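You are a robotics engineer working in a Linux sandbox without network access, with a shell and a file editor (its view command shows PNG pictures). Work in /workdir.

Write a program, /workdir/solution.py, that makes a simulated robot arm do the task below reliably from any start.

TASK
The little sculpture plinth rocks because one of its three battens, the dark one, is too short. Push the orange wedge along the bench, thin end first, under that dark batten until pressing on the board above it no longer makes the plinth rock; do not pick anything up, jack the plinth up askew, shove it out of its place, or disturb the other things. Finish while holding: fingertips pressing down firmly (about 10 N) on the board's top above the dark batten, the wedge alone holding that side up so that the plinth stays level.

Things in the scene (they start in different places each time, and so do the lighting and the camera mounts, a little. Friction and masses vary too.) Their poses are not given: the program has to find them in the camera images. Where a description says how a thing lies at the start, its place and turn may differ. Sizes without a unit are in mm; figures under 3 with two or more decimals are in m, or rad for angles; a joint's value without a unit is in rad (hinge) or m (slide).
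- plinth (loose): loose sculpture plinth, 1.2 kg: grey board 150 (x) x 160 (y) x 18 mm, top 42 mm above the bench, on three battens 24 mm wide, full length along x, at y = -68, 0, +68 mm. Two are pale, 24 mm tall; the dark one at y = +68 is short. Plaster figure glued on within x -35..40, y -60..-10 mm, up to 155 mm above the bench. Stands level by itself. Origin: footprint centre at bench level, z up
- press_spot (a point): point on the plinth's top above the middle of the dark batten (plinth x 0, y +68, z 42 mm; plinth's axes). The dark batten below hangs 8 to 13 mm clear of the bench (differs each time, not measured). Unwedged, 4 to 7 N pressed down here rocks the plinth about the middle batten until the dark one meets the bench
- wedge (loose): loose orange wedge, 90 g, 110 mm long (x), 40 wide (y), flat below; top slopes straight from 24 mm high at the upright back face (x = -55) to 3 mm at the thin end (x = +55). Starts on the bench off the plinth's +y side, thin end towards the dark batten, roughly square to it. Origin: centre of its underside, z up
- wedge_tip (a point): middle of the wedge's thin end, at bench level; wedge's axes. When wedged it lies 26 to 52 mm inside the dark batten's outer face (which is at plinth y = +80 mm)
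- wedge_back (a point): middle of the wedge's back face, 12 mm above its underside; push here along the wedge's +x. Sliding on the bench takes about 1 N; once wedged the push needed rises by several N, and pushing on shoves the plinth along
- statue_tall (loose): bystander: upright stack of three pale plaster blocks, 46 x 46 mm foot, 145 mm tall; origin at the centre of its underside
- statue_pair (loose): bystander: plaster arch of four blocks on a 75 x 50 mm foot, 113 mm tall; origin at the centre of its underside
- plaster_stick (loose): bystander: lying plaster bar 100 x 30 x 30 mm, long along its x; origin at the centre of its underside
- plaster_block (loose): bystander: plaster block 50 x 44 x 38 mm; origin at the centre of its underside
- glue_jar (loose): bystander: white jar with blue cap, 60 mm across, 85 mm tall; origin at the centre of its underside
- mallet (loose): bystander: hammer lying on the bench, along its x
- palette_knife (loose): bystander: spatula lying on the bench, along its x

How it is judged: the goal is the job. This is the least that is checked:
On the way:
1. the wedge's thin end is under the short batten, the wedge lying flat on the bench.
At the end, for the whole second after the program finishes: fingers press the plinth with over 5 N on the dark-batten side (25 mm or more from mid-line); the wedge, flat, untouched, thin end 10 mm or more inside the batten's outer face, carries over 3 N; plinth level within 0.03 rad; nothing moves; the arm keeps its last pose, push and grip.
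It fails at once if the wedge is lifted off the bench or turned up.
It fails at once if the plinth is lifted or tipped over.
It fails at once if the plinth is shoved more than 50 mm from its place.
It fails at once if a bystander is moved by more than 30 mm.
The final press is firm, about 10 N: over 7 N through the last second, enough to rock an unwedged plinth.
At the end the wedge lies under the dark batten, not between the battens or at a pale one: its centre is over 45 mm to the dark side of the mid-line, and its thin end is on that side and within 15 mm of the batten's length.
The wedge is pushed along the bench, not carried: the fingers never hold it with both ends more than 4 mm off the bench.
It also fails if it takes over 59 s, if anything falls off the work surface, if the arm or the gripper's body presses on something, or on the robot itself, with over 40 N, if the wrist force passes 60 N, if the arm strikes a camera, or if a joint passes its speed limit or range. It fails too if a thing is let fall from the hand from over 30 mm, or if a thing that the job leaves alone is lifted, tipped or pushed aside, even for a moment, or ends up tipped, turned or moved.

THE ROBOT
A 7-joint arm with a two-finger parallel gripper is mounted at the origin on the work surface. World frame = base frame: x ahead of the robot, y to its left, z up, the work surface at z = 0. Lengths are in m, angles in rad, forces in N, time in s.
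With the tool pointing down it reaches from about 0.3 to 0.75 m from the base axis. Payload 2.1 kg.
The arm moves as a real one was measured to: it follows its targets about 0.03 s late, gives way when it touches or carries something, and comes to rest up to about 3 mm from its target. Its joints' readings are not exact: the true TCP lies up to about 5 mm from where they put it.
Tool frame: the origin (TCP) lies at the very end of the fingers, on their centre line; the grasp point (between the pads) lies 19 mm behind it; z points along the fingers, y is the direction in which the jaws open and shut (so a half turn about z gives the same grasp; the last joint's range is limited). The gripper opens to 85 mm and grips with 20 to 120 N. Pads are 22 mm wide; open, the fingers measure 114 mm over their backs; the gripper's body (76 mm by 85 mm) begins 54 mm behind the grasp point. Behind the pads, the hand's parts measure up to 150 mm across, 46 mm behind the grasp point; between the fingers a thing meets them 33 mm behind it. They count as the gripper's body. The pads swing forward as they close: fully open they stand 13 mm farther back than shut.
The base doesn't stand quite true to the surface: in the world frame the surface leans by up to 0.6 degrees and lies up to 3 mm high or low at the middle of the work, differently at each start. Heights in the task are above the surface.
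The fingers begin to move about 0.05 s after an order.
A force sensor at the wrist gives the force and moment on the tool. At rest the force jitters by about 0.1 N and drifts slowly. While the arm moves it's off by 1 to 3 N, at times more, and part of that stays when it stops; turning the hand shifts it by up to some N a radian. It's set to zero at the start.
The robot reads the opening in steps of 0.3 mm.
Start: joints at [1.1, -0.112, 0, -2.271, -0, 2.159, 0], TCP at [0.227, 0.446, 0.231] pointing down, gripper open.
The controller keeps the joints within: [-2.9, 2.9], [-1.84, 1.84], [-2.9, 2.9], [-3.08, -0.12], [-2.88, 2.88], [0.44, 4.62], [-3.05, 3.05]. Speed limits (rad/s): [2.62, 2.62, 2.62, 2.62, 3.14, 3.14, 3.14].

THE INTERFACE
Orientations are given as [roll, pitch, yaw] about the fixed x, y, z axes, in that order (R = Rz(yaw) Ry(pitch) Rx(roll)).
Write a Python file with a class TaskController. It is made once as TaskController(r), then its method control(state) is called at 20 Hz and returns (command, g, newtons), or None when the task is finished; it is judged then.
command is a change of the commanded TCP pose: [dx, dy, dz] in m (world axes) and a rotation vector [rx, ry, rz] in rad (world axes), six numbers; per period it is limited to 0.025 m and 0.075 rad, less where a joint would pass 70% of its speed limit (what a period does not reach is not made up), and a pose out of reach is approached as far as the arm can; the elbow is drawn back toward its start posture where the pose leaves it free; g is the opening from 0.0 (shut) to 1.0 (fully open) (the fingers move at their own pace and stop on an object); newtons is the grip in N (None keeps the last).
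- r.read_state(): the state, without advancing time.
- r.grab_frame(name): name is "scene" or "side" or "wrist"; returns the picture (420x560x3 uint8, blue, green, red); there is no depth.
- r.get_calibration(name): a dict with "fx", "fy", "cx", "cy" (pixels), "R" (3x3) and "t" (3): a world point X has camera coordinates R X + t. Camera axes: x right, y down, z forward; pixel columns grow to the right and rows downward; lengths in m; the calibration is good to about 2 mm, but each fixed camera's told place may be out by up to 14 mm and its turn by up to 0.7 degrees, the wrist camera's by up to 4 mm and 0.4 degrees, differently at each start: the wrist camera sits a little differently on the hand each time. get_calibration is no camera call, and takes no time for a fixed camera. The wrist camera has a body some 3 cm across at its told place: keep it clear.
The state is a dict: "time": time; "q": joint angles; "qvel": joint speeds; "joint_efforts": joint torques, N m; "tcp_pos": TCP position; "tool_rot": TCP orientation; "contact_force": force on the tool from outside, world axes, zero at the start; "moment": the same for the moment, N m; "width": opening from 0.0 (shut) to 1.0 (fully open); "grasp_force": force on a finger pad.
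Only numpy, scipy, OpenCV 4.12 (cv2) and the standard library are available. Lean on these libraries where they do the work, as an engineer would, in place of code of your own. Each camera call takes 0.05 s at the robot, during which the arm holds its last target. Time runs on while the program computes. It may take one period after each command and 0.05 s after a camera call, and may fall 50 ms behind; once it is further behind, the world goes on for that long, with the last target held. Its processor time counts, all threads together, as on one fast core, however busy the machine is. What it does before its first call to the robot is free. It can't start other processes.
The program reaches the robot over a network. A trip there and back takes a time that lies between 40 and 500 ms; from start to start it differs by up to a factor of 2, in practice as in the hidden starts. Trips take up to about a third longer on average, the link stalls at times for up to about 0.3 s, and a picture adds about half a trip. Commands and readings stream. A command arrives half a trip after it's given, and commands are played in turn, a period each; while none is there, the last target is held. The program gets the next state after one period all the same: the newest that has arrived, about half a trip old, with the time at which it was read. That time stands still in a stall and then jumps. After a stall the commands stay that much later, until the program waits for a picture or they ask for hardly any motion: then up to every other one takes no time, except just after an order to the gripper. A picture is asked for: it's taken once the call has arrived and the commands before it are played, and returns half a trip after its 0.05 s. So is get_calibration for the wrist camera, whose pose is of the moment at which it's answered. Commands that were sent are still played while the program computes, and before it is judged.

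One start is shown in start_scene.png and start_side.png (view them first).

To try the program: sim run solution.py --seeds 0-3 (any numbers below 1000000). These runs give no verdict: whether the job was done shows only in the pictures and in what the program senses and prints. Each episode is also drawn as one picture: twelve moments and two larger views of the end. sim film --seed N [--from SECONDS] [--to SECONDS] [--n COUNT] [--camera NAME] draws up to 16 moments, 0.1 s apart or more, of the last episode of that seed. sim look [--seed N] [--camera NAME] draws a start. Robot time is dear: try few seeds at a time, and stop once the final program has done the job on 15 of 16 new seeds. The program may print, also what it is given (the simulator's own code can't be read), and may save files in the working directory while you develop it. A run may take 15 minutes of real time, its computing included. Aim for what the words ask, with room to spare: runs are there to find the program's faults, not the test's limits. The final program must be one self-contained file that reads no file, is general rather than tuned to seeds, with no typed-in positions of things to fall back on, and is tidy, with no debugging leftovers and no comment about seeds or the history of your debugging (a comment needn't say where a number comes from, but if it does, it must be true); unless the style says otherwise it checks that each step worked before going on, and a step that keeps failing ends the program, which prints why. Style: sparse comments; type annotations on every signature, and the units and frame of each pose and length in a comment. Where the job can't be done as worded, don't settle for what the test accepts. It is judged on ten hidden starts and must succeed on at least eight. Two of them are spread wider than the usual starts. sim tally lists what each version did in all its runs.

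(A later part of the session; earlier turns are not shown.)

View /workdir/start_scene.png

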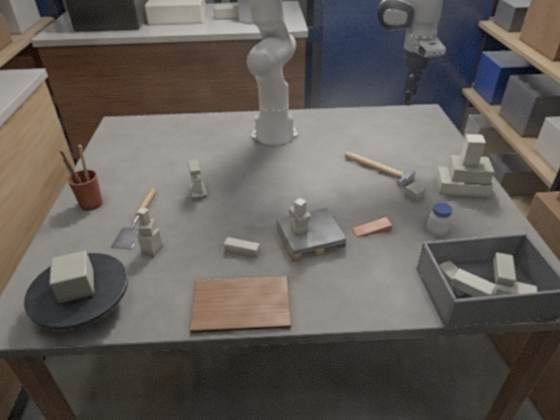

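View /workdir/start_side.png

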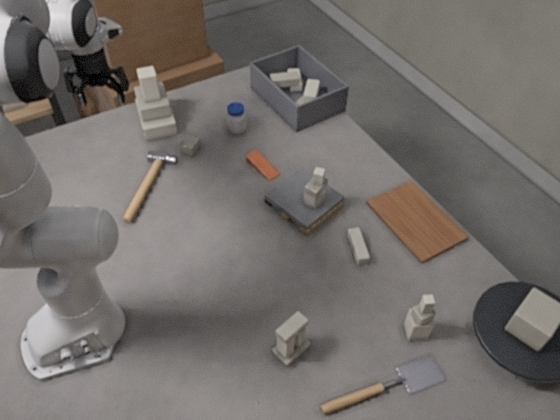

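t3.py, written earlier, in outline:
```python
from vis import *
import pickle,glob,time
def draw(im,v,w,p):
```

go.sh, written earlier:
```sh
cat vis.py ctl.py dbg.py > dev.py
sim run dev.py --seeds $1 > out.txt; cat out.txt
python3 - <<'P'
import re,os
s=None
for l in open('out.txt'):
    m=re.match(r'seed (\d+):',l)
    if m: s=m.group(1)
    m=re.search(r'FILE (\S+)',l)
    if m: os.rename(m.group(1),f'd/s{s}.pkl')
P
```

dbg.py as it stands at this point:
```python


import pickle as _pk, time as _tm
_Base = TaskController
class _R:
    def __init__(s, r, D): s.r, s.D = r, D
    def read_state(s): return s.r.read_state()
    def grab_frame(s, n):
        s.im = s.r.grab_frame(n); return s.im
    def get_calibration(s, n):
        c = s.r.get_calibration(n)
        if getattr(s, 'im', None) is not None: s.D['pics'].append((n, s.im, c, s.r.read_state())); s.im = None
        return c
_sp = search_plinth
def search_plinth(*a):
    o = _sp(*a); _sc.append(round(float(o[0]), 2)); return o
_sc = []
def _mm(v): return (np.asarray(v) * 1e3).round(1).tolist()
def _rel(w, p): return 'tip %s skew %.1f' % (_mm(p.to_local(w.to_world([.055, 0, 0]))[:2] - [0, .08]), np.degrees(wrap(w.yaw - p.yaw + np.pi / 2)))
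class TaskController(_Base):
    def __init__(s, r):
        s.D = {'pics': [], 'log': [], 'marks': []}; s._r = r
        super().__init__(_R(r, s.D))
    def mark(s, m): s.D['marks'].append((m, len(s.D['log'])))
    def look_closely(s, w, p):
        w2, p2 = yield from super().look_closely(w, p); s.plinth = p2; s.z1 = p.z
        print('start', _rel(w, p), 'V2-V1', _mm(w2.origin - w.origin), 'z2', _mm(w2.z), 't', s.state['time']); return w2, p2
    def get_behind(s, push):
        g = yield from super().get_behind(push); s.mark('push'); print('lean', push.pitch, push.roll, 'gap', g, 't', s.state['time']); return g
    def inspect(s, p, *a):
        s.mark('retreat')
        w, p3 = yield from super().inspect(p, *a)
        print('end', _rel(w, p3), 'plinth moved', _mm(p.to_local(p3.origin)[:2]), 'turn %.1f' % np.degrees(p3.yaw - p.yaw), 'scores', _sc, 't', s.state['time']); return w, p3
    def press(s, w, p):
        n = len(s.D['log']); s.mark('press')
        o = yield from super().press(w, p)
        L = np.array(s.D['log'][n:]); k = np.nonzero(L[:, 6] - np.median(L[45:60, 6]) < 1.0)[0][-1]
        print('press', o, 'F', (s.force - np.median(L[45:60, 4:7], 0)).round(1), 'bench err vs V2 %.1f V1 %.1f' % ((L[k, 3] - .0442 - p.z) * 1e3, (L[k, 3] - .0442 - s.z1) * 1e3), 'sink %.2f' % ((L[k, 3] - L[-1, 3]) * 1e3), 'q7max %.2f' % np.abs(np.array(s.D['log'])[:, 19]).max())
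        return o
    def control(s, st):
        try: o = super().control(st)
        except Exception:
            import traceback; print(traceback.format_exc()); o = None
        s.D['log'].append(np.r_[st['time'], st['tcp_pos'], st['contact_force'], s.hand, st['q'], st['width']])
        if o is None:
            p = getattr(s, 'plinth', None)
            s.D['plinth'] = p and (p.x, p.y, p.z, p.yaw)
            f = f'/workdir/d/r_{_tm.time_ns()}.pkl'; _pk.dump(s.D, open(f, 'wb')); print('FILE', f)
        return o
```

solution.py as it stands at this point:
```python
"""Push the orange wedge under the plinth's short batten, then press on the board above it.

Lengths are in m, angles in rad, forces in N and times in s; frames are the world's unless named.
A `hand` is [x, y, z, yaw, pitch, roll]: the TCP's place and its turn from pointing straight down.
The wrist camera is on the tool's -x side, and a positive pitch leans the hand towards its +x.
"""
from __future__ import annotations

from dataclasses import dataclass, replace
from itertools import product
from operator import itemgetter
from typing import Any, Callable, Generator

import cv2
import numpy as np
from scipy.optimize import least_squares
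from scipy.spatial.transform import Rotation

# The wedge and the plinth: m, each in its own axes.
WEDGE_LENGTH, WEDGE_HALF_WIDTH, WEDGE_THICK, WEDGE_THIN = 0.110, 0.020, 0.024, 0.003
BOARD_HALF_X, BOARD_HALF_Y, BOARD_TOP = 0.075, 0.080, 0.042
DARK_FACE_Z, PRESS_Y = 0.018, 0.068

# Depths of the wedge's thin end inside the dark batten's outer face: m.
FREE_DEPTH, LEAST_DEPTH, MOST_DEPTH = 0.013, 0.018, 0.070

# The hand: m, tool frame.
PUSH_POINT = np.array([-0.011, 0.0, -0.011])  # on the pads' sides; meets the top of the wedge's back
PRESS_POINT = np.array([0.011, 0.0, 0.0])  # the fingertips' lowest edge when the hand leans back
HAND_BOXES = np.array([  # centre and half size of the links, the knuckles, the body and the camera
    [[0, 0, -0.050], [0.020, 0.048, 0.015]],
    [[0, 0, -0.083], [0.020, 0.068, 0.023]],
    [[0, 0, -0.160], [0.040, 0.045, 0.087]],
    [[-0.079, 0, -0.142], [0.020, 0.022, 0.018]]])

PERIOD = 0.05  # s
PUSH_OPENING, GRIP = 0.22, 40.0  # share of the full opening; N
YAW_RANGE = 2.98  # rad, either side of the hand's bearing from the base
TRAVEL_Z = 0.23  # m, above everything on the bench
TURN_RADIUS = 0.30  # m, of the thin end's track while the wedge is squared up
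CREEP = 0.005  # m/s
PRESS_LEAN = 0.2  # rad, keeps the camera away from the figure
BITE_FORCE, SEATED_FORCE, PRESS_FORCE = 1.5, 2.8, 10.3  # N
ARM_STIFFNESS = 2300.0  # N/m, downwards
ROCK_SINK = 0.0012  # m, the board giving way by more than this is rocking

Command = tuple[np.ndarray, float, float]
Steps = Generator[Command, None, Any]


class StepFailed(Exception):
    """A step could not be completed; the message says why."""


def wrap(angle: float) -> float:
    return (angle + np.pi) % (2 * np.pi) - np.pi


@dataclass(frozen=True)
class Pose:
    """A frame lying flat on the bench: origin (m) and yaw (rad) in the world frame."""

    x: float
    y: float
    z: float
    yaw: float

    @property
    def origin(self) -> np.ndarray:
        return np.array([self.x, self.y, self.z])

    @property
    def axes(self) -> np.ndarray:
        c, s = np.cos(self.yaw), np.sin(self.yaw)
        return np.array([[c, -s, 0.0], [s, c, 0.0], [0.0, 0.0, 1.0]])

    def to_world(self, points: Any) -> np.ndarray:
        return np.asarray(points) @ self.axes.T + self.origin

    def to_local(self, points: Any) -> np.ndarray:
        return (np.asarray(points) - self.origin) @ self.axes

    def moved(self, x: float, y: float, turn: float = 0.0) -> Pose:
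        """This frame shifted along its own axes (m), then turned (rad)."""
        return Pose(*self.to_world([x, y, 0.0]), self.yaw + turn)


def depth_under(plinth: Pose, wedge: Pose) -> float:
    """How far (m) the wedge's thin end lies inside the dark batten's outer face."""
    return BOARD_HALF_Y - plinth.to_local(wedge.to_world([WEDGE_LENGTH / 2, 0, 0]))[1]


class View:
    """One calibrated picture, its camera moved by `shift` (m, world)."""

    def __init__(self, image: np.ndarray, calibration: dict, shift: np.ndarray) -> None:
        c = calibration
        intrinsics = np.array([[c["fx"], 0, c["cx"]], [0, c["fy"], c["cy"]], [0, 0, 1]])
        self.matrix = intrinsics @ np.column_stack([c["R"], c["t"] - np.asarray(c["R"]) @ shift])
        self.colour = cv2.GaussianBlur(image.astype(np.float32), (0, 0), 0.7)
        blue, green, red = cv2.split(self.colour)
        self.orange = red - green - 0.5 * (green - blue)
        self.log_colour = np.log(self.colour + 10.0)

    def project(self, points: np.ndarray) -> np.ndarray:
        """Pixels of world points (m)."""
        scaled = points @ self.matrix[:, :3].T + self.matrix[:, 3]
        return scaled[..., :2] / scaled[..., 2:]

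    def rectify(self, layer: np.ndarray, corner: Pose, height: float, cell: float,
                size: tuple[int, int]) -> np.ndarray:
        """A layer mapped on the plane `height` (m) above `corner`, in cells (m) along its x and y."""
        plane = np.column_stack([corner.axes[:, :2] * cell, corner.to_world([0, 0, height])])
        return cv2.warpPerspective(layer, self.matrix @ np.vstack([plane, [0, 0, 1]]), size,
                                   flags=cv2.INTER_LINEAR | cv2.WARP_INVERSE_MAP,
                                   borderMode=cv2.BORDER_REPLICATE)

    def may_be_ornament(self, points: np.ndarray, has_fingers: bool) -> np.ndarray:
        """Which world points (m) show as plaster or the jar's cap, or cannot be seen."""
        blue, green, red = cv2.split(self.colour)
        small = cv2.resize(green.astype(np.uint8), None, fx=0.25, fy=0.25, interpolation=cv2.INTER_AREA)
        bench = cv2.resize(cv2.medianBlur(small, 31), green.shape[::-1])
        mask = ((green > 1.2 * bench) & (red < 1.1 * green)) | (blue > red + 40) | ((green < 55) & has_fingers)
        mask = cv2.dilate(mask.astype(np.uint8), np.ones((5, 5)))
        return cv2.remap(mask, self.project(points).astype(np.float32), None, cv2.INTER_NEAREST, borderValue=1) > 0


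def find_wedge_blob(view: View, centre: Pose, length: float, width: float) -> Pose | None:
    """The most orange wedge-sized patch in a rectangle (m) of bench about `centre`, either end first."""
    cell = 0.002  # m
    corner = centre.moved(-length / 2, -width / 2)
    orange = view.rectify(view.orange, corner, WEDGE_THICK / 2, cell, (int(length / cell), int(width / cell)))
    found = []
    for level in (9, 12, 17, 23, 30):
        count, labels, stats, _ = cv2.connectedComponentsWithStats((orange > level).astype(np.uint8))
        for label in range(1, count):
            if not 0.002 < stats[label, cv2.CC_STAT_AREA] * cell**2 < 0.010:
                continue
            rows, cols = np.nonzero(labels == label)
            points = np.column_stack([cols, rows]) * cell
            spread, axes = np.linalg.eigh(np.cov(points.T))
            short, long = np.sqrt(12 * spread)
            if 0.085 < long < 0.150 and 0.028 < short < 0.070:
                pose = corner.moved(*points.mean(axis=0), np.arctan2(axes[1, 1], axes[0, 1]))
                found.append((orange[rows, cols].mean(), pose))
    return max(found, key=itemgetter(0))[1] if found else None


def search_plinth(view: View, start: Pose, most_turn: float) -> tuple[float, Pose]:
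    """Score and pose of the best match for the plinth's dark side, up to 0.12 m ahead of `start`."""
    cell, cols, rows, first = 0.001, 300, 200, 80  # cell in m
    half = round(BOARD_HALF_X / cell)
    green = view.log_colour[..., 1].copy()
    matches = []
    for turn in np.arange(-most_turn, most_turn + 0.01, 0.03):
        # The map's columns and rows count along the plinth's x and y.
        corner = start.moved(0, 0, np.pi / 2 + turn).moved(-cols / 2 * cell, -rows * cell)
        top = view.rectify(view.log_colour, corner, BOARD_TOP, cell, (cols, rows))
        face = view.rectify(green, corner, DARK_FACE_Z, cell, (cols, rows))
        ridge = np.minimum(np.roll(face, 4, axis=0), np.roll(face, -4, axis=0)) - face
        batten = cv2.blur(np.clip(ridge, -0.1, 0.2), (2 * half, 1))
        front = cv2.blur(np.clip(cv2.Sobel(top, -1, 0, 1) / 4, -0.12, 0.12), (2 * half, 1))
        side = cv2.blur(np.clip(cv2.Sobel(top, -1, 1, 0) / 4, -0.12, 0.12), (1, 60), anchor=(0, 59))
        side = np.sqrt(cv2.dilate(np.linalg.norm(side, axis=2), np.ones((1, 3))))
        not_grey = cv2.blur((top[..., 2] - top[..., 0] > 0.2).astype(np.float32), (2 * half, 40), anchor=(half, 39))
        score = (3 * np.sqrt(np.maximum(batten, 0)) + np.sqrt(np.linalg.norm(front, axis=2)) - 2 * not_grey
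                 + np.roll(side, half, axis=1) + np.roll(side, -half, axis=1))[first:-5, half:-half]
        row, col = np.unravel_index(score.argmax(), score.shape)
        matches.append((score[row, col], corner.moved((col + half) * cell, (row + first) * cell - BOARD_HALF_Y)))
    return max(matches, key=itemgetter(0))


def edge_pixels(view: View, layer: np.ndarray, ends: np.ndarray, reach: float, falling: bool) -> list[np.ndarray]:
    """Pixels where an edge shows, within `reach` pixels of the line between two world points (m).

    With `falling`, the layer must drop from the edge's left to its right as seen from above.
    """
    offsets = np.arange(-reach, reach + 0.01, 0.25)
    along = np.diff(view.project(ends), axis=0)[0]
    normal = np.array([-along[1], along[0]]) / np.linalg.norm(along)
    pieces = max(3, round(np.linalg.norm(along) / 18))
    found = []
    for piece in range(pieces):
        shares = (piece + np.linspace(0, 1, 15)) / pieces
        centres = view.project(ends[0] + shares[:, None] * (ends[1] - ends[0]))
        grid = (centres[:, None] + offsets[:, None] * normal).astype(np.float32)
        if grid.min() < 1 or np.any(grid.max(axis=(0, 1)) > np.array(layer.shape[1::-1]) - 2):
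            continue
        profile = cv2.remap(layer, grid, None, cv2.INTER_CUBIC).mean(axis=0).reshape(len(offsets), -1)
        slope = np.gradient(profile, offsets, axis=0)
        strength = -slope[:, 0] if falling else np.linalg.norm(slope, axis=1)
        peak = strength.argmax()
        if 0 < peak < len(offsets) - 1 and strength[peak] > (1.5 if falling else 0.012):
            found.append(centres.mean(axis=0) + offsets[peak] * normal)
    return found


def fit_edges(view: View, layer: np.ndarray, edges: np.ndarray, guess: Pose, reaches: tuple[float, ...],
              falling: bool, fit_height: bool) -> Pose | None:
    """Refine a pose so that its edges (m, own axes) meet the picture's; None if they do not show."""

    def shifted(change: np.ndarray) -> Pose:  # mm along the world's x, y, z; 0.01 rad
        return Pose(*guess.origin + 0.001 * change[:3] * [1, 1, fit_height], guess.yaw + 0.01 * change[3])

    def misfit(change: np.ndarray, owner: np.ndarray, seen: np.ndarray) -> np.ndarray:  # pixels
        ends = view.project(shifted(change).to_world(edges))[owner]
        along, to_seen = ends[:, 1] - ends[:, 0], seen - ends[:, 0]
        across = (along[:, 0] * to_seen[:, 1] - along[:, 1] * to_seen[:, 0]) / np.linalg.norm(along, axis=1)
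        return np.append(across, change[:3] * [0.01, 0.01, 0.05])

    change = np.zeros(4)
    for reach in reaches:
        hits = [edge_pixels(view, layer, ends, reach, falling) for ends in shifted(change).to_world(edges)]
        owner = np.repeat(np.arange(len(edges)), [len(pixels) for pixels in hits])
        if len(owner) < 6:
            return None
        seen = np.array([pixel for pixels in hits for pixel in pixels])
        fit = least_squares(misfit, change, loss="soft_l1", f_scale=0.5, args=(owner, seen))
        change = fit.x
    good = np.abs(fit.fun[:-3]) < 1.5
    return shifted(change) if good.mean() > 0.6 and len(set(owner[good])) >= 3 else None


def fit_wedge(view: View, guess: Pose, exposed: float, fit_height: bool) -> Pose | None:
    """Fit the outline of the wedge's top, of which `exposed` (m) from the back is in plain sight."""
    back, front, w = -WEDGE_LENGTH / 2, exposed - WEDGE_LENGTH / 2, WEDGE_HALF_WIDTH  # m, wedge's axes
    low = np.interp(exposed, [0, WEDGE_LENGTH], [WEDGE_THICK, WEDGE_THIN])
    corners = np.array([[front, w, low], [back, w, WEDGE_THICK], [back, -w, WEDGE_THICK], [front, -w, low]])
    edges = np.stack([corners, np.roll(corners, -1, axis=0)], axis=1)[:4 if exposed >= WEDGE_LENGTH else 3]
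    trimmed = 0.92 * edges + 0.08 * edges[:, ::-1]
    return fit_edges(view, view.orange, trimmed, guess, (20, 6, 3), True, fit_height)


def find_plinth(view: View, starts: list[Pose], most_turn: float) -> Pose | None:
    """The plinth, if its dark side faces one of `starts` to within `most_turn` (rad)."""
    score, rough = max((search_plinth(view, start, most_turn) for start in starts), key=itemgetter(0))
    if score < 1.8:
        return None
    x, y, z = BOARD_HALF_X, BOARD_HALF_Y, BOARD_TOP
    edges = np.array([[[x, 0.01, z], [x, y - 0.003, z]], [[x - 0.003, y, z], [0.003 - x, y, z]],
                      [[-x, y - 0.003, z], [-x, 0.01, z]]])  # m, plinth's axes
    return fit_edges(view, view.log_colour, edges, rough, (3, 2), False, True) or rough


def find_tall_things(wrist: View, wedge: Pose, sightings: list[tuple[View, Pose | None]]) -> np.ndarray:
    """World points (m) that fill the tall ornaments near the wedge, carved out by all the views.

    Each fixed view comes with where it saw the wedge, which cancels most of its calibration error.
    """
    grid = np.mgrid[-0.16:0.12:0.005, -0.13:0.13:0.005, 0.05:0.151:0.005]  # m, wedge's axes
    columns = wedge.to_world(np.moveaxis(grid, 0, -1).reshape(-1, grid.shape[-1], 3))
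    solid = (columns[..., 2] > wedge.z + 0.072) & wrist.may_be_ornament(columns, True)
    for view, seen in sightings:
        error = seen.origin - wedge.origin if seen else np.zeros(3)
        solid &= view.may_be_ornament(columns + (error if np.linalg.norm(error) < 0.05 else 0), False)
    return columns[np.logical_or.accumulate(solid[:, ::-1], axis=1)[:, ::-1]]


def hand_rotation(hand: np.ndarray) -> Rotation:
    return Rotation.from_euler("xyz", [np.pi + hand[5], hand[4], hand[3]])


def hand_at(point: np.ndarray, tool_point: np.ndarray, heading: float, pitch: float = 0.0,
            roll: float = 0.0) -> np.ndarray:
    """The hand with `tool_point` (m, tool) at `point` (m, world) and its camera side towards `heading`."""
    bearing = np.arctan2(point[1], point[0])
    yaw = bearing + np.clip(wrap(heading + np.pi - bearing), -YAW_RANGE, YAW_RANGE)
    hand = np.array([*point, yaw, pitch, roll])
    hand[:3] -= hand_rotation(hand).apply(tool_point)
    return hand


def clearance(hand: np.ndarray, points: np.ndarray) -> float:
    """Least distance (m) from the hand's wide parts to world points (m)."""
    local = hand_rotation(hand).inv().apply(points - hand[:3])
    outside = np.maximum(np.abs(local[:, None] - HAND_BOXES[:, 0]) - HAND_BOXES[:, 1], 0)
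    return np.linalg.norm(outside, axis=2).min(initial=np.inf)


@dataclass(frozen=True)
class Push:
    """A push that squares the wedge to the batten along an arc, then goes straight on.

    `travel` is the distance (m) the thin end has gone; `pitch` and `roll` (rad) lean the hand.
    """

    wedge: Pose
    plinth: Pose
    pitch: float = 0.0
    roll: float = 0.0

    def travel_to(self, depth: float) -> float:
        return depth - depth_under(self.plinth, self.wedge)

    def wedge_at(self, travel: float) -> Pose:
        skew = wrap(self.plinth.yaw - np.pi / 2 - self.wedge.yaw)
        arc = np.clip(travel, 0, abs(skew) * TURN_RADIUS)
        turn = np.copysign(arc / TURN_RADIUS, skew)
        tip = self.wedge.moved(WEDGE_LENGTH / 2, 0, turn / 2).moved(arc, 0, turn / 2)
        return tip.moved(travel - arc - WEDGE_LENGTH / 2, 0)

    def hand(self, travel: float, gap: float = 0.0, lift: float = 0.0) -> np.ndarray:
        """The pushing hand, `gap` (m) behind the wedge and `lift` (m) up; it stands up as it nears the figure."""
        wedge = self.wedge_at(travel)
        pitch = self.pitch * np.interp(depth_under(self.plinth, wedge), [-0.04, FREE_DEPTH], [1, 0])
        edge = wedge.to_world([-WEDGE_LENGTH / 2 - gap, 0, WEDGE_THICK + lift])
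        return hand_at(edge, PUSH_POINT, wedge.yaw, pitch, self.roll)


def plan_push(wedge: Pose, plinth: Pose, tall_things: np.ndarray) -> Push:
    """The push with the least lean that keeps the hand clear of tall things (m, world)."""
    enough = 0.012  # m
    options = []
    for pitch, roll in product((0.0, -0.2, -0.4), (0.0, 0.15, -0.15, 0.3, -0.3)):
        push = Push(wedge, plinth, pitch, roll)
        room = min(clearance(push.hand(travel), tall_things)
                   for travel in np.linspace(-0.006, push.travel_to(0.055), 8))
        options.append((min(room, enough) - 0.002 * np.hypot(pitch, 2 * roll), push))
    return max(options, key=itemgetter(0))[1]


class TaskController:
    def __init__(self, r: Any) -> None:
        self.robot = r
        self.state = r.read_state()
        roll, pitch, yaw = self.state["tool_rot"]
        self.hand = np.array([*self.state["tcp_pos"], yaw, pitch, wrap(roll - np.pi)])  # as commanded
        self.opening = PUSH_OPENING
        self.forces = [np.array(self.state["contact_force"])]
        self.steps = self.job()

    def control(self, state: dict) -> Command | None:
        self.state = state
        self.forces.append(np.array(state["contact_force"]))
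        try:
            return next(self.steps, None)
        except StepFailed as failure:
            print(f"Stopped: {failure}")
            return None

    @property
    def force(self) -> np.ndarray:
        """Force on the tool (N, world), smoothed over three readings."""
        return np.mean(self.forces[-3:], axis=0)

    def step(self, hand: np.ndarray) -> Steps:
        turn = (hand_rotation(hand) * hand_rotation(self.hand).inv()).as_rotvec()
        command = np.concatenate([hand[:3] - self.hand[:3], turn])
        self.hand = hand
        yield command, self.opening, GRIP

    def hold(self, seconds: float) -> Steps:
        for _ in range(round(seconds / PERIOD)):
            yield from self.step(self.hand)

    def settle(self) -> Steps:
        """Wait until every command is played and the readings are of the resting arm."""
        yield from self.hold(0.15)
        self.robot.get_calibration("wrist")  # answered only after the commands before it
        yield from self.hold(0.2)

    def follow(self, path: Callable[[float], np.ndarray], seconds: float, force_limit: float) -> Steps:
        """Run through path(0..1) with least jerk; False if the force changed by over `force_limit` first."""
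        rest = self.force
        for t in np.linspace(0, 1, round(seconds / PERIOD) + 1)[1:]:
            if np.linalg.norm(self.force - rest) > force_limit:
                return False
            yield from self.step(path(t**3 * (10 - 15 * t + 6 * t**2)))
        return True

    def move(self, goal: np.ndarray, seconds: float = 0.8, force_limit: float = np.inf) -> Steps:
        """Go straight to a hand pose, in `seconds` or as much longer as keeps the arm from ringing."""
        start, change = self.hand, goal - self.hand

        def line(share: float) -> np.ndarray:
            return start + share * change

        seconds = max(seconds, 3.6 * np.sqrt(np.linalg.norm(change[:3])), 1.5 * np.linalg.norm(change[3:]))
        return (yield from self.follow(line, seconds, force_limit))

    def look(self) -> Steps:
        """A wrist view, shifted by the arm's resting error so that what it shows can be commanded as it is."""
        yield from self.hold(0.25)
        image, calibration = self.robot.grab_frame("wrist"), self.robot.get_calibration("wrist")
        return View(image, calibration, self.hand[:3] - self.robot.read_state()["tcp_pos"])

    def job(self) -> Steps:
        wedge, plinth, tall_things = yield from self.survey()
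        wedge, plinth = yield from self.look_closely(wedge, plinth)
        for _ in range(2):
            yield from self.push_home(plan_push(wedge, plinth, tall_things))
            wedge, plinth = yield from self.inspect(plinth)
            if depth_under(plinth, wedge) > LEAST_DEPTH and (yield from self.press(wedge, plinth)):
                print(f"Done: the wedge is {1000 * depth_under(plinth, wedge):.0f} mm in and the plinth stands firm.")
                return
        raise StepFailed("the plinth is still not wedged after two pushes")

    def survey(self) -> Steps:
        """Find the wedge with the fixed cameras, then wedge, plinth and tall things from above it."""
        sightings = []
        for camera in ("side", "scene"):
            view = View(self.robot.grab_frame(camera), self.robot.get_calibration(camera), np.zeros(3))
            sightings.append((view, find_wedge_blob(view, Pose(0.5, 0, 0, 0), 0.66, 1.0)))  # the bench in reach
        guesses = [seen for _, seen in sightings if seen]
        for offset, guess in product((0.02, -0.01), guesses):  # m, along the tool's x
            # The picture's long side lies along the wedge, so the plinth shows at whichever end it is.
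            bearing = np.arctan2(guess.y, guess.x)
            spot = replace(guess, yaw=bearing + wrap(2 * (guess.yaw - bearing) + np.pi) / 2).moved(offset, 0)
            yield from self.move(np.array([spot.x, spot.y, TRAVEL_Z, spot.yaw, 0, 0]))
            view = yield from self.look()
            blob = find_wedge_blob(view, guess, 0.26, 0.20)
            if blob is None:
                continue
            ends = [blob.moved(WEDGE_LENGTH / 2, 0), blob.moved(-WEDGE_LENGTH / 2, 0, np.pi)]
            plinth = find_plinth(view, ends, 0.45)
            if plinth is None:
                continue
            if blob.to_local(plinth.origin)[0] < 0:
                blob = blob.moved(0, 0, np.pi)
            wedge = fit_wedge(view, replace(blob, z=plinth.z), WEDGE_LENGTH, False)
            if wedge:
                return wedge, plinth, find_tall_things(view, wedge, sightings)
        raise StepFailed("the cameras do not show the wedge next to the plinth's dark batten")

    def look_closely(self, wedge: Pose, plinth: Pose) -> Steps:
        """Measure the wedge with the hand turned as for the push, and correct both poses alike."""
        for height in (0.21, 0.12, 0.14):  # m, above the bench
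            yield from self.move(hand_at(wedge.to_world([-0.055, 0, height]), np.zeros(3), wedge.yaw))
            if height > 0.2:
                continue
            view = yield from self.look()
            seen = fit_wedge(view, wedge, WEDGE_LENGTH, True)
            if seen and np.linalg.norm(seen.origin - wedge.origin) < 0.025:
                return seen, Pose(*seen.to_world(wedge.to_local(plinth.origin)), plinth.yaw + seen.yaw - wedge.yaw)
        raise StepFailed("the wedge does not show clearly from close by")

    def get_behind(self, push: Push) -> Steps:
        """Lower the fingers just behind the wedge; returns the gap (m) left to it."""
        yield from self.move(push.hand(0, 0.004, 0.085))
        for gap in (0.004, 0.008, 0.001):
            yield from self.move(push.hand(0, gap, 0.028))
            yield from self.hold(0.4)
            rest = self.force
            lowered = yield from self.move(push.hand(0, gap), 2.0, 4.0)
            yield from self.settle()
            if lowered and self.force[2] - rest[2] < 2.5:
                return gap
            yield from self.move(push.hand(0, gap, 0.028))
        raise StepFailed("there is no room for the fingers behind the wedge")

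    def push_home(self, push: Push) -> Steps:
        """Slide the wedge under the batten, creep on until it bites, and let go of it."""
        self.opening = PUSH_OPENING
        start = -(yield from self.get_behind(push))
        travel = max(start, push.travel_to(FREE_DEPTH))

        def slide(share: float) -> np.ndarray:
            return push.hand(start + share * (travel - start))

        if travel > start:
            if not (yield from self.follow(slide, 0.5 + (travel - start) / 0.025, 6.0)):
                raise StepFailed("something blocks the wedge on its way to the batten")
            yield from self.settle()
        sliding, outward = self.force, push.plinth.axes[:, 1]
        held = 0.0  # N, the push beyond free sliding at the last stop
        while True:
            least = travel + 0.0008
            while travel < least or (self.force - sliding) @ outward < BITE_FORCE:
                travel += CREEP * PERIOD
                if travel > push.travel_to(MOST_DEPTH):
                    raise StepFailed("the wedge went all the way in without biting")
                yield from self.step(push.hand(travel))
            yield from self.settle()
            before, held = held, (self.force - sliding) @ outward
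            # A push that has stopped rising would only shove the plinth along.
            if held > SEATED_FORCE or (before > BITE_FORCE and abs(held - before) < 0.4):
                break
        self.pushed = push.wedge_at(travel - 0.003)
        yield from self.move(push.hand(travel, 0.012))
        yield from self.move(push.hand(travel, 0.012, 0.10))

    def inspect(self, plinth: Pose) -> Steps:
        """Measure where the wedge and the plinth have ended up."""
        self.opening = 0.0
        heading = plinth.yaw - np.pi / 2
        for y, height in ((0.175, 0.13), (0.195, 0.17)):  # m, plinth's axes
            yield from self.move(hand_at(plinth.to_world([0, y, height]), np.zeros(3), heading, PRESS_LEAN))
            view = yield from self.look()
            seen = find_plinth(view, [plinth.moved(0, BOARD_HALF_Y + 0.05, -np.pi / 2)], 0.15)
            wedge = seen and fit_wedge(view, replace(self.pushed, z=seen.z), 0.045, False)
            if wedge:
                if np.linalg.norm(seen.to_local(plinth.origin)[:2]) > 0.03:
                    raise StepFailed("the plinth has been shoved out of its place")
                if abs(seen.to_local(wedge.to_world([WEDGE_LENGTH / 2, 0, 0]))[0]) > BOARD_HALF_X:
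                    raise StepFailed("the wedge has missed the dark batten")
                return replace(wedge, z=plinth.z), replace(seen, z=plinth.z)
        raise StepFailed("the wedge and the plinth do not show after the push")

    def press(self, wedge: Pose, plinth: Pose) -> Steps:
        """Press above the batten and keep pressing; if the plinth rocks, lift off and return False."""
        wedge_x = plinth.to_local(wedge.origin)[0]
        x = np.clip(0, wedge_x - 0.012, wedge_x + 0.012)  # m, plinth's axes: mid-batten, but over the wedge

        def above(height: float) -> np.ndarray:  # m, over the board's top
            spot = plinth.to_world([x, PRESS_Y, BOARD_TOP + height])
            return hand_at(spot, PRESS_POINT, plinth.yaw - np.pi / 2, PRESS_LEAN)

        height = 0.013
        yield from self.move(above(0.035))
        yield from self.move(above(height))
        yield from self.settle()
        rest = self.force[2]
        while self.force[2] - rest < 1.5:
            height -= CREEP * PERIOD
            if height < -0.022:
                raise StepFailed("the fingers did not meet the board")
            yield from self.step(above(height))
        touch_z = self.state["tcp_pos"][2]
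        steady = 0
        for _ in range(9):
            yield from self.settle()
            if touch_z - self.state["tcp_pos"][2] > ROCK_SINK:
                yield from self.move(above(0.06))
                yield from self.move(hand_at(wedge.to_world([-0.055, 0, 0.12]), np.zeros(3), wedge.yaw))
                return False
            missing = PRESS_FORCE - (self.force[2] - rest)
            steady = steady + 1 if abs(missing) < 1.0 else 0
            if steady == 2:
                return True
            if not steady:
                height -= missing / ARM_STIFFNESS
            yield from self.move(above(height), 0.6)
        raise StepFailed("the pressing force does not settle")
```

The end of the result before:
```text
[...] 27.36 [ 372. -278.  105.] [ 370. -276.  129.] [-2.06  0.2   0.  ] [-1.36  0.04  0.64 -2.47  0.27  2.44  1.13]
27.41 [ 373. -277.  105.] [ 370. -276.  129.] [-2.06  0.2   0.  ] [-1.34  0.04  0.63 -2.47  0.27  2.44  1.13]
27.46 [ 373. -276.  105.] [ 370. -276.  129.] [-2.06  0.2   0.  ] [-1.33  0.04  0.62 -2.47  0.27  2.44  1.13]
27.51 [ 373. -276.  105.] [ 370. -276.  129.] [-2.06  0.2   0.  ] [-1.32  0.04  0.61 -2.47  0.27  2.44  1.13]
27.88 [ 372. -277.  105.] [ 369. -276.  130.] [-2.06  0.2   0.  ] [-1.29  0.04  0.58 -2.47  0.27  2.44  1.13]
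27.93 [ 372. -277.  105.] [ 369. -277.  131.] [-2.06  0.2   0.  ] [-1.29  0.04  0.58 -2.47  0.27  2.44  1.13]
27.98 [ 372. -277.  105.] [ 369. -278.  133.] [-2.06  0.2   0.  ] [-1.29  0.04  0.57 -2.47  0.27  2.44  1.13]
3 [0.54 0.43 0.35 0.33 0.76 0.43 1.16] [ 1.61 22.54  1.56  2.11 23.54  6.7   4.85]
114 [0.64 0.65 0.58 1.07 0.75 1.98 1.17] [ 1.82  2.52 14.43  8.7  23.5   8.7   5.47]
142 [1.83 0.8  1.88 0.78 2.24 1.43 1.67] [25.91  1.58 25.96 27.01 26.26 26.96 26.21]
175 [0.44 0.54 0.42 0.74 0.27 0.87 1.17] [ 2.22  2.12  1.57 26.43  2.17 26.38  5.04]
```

```bash
cd /workdir; python3 - <<'E'
s=open('solution.py').read()
def rep(a,b):
    global s
    assert s.count(a)==1,a
    s=s.replace(a,b)
rep('''ARM_STIFFNESS = 2300.0  # N/m, downwards
ROCK_SINK = 0.0012''','''ARM_STIFFNESS = np.array([1800.0, 1800.0, 2300.0])  # N/m, world
ROCK_SINK = 0.0013''')
rep('''def hand_rotation(''','''def measured_hand(state: dict, near_yaw: float) -> np.ndarray:
    roll, pitch, yaw = state["tool_rot"]
    return np.array([*state["tcp_pos"], near_yaw + wrap(yaw - near_yaw), pitch, wrap(roll - np.pi)])


def hand_rotation(''')
rep('''        roll, pitch, yaw = self.state["tool_rot"]
        self.hand = np.array([*self.state["tcp_pos"], yaw, pitch, wrap(roll - np.pi)])  # as commanded
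''','''        self.hand = measured_hand(self.state, 0.0)  # as commanded
''')
a=s.index('        seconds = max(seconds, 3.6'); b=s.index('    def survey')
s=s[:a]+'''        distance, angle = np.linalg.norm(change[:3]), np.linalg.norm(change[3:])
        needed = max(3.6 * np.sqrt(distance), 1.8 * np.sqrt(angle), 1.5 * angle)
        # The arm is singular with joint 2 at zero and joint 6 at pi.
        if np.hypot(self.state["q"][1], self.state["q"][5] - np.pi) < 0.4:
            needed *= 2
        return (yield from self.follow(line, max(seconds, needed), force_limit))

    def reach(self, goal: np.ndarray) -> Steps:
        """Move to a hand pose in free space and rest there, making up any motion the arm dropped."""
        for _ in range(3):
            yield from self.move(goal)
            yield from self.settle()
            actual = measured_hand(self.state, goal[3])
            if np.linalg.norm((actual - goal)[:3]) < 0.0045 and np.linalg.norm((actual - goal)[3:]) < 0.03:
                return
            self.hand = actual
        raise StepFailed(f"the arm does not get to {goal[:3].round(3)} m")

    def look_from(self, hand: np.ndarray) -> Steps:
        """A wrist view, shifted by the arm's resting error so that what it shows can be commanded as it is."""
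        yield from self.reach(hand)
        image, calibration = self.robot.grab_frame("wrist"), self.robot.get_calibration("wrist")
        return View(image, calibration, self.hand[:3] - self.robot.read_state()["tcp_pos"])

    def job(self) -> Steps:
        wedge, plinth, tall_things = yield from self.survey()
        wedge, plinth = yield from self.look_closely(wedge, plinth)
        for _ in range(2):
            expected = yield from self.push_home(plan_push(wedge, plinth, tall_things))
            wedge, plinth = yield from self.inspect(expected, plinth)
            if depth_under(plinth, wedge) > LEAST_DEPTH and (yield from self.press(wedge, plinth)):
                print(f"Done: the wedge is {1000 * depth_under(plinth, wedge):.0f} mm in and the plinth stands firm.")
                return
        raise StepFailed("the plinth is still not wedged after two pushes")

'''+s[b:]
rep('''            yield from self.move(np.array([spot.x, spot.y, TRAVEL_Z, spot.yaw, 0, 0]))
            view = yield from self.look()
''','''            view = yield from self.look_from(np.array([spot.x, spot.y, TRAVEL_Z, spot.yaw, 0, 0]))
''')
rep('''        for height in (0.21, 0.12, 0.14):  # m, above the bench
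            yield from self.move(hand_at(wedge.to_world([-0.055, 0, height]), np.zeros(3), wedge.yaw))
            if height > 0.2:
                continue
            view = yield from self.look()
''','''        yield from self.move(hand_over(wedge, 0.21))
        for height in (0.12, 0.15):  # m, above the bench
            view = yield from self.look_from(hand_over(wedge, height))
''')
rep('''def clearance(''','''def hand_over(wedge: Pose, height: float) -> np.ndarray:
    """The upright hand over the wedge's back, `height` (m) above the bench."""
    return hand_at(wedge.to_world([-WEDGE_LENGTH / 2, 0, height]), np.zeros(3), wedge.yaw)


def clearance(''')
rep('''        for gap in (0.004, 0.008, 0.001):
            yield from self.move(push.hand(0, gap, 0.028))
            yield from self.hold(0.4)
''','''        for gap in (0.004, 0.008, 0.001):
            yield from self.reach(push.hand(0, gap, 0.028))
''')
rep('''creep on until it bites, and let go of it."""''','''creep on until it bites and lift off; returns its likely pose."""''')
rep('''        self.pushed = push.wedge_at(travel - 0.003)
''','')
rep('''        yield from self.move(push.hand(travel, 0.012, 0.10))
''','''        yield from self.move(push.hand(travel, 0.012, 0.10))
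        return push.wedge_at(travel - held / ARM_STIFFNESS[0])
''')
rep('def inspect(self, plinth: Pose)','def inspect(self, expected: Pose, plinth: Pose)')
rep('''            yield from self.move(hand_at(plinth.to_world([0, y, height]), np.zeros(3), heading, PRESS_LEAN))
            view = yield from self.look()
''','''            hand = hand_at(plinth.to_world([x, y, height]), np.zeros(3), plinth.yaw - np.pi / 2, PRESS_LEAN)
            view = yield from self.look_from(hand)
''')
rep('''        heading = plinth.yaw - np.pi / 2
''','''        x = plinth.to_local(expected.origin)[0] / 2  # m, plinth's axes
''')
rep('replace(self.pushed,','replace(expected,')
a=s.index('        height = 0.013\n')
s=s[:a]+'''        height = 0.013
        yield from self.move(above(0.035))
        yield from self.reach(above(height))
        rest = self.force
        while (self.force - rest)[2] < 1.5:
            height -= CREEP * PERIOD
            if height < -0.022:
                raise StepFailed("the fingers did not meet the board")
            yield from self.step(above(height))
        touch_z = self.state["tcp_pos"][2]
        steady = 0
        for _ in range(10):
            yield from self.settle()
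            if touch_z - self.state["tcp_pos"][2] > ROCK_SINK:
                yield from self.move(above(0.06))
                yield from self.move(hand_over(wedge, 0.12))
                return False
            excess = self.force - rest - [0, 0, PRESS_FORCE]
            steady = steady + 1 if abs(excess[2]) < 1.0 and np.linalg.norm(excess[:2]) < 2.0 else 0
            if steady == 2:
                return True
            correction = np.zeros(3) if steady else excess / ARM_STIFFNESS
            yield from self.move(self.hand + [*correction, 0, 0, 0], 0.6)
        if abs(excess[2]) > 2.0:
            raise StepFailed("the pressing force does not settle")
        return True
'''
open('solution.py','w').write(s)
s=open('dbg.py').read()
rep('def inspect(s, p, *a):','def inspect(s, e, p):'); rep('super().inspect(p, *a)','super().inspect(e, p)')
open('dbg.py','w').write(s)
E
bash go.sh 142,4,5,110; python3 pl.py 142 4 5 110
```

View /workdir/m0.png

```text
seed 142: ran (44.39 s, 0.35 s of it while the program computed)
  peaks : {'wrist_N': 12.58, 'joint_speed': 0.72}
    start tip [12.4, 61.9] skew -4.7 V2-V1 [-3.6, -2.8, 2.5] z2 -1.1 t 8.2583
    lean 0.0 0.3 gap 0.004 t 14.05
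    end tip [12.9, -43.0] skew 0.7 plinth moved [-1.3, 0.5] turn -0.5 scores [0.57, 2.61, 2.55] t 31.6667
    press True F [-0.6  0.3 10.5] bench err vs V2 -0.6 V1 1.9 sink 0.50 q7max 1.47
    Done: the wedge is 43 mm in and the plinth stands firm.
seed 4: ran (36.22 s, 0.5 s of it while the program computed)
  peaks : {'wrist_N': 13.2, 'joint_speed': 0.36}
    start tip [1.3, 37.7] skew -5.5 V2-V1 [-0.4, -0.7, 1.9] z2 0.5 t 8.0917
    lean 0.0 0.0 gap 0.004 t 12.8583
    end tip [1.1, -29.9] skew 0.8 plinth moved [1.6, -1.0] turn 0.2 scores [1.27, 2.69, 2.65] t 23.9667
    press True F [-0.5 -0.2  9.9] bench err vs V2 3.0 V1 4.9 sink 0.69 q7max 1.91
    Done: the wedge is 30 mm in and the plinth stands firm.
seed 5: ran (39.83 s, 0.41 s of it while the program computed)
  peaks : {'wrist_N': 11.94, 'joint_speed': 0.39}
    start tip [-33.6, 37.4] skew -7.4 V2-V1 [4.5, -3.3, -0.8] z2 -1.7 t 7.8833
    lean 0.0 0.0 gap 0.004 t 12.5333
    end tip [-40.2, -52.6] skew -2.4 plinth moved [3.7, 1.1] turn 2.1 scores [0.64, 2.57, 2.43] t 27.6667
    press True F [-0.4 -0.1 10. ] bench err vs V2 2.2 V1 1.4 sink 0.69 q7max 2.19
    Done: the wedge is 53 mm in and the plinth stands firm.
seed 110: ran (41.03 s, 0.31 s of it while the program computed)
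  peaks : {'wrist_N': 11.54, 'joint_speed': 0.38}
    start tip [-12.2, 59.8] skew 3.5 V2-V1 [-0.8, -2.9, 0.6] z2 5.5 t 7.875
    lean 0.0 0.0 gap 0.004 t 12.5583
    end tip [-14.0, -50.0] skew -0.3 plinth moved [2.1, 0.1] turn 0.4 scores [0.75, 2.68, 2.36] t 29.0167
    press True F [-0.7  0.1  9.7] bench err vs V2 -2.8 V1 -2.3 sink 0.69 q7max 1.87
    Done: the wedge is 50 mm in and the plinth stands firm.
seed 4 drawn, picture: /workdir/pics/film_29_4.png
seed 5 drawn, picture: /workdir/pics/film_29_5.png
seed 110 drawn, picture: /workdir/pics/film_29_110.png
seed 142 drawn, picture: /workdir/pics/film_29_142.png
4 run
```

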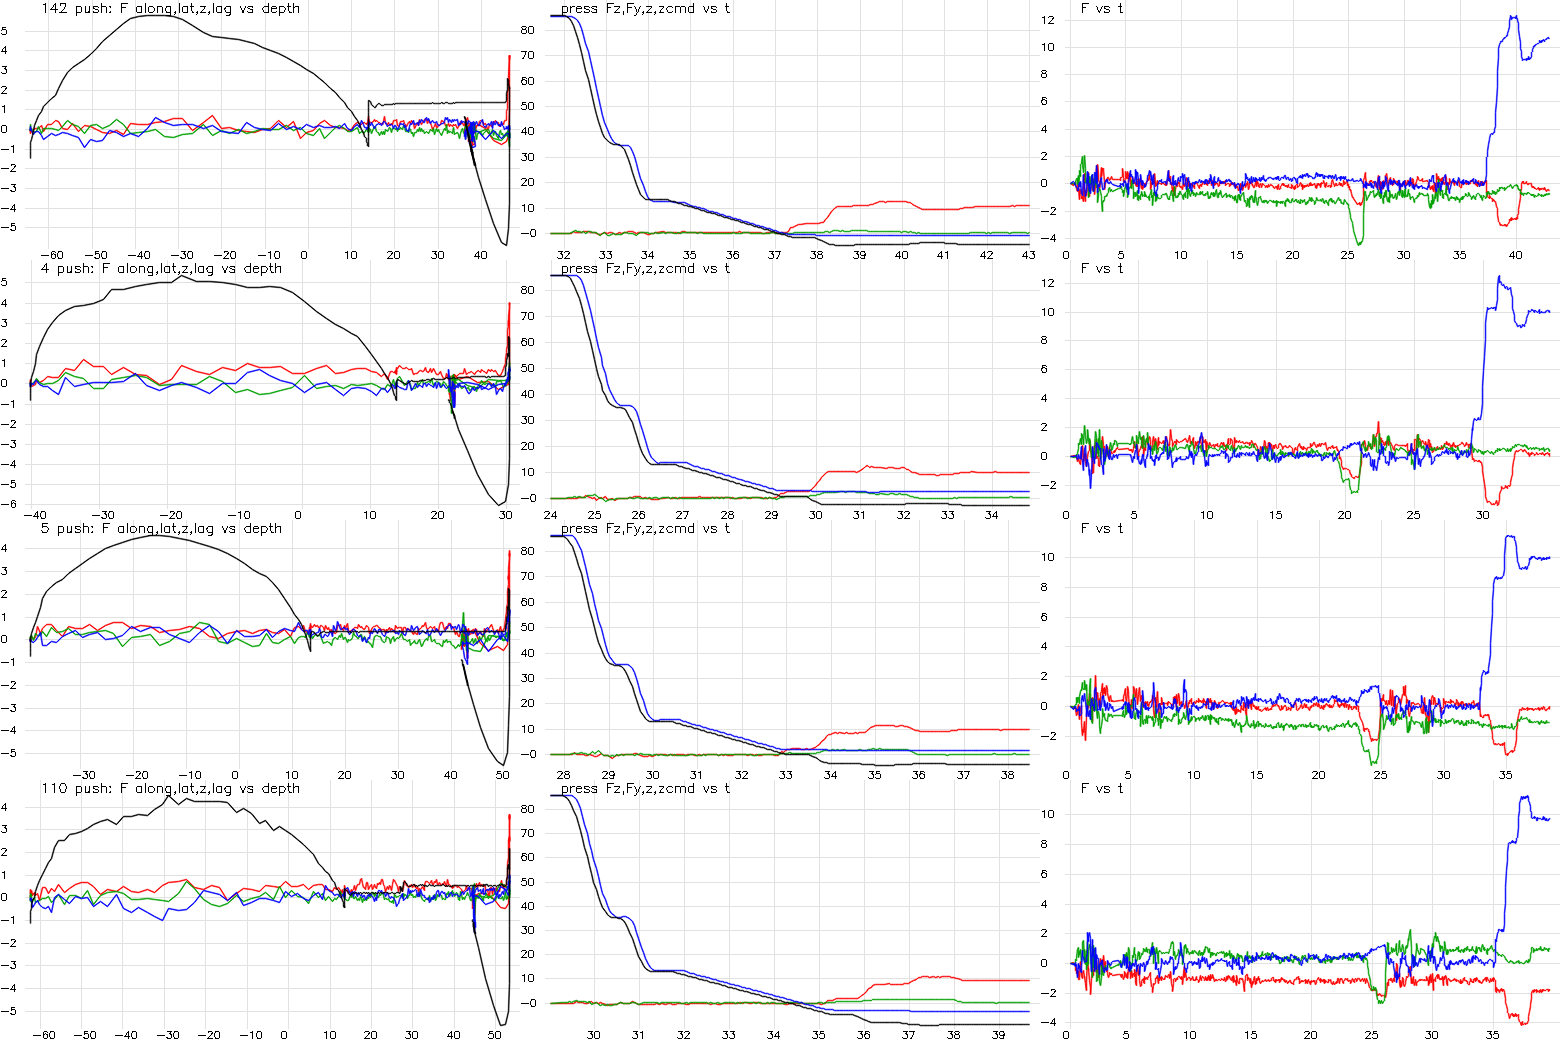

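```bash
cd /workdir; cat > t6.py <<'E'
from solution import *
import solution,pickle,sys
from t3 import draw
R=[]
for s in sys.argv[1:]:
    D=pickle.load(open(f'd/s{s}.pkl','rb')); p=Pose(*D['plinth']); r=[]
    for k in (2,4):
        im,c=D['pics'][k][1:3]; v=View(im,c,np.zeros(3))
        st=p.moved(0,.13,-np.pi/2); sc,ro=search_plinth(v,st,.15); q=find_plinth(v,[st],.15)
        print(s,k,round(sc,2),'rough' if q==ro else 'fit',p.to_local(q.origin).round(4),round(np.degrees(q.yaw-p.yaw),2),round(np.degrees(ro.yaw-p.yaw),2))
        r.append(cv2.resize(draw(im,v,None,q)[:560],None,fx=.75,fy=.75,interpolation=cv2.INTER_AREA))
    R.append(np.hstack(r))
cv2.imwrite('m1.png',np.vstack(R[:3]))
E
python3 t6.py 5 4 110 3 114 142 175
```

View /workdir/m1.png

```text
5 2 2.56 fit [ 0.0068 -0.0012  0.0001] 0.28 0.0
5 4 2.46 fit [ 0.0041  0.0002 -0.0002] 2.33 1.72
4 2 2.69 fit [ 0.0017 -0.0014 -0.0015] 0.11 0.0
4 4 2.65 fit [ 0.0007 -0.0016 -0.0013] 0.17 0.0
110 2 2.67 fit [ 0.001  -0.0041 -0.0013] 0.33 0.0
110 4 2.44 fit [ 0.0014 -0.0007 -0.0024] 0.38 0.0
3 2 2.53 fit [0.0014 0.0012 0.0009] 0.25 0.0
3 4 2.51 fit [ 0.0008 -0.0005 -0.0012] 0.26 0.0
114 2 2.62 fit [ 0.0002 -0.0037 -0.0039] 0.28 0.0
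114 4 2.55 fit [ 0.0002 -0.0019 -0.0036] 0.3 0.0
142 2 2.61 fit [-0.0023 -0.005  -0.0017] -0.55 0.0
142 4 2.53 fit [-0.0012 -0.0008 -0.0022] -0.48 0.0
175 2 2.67 fit [-0.0009 -0.0062 -0.0033] 0.16 0.0
175 4 2.56 fit [-0.001  -0.002  -0.0035] 0.12 0.0
```

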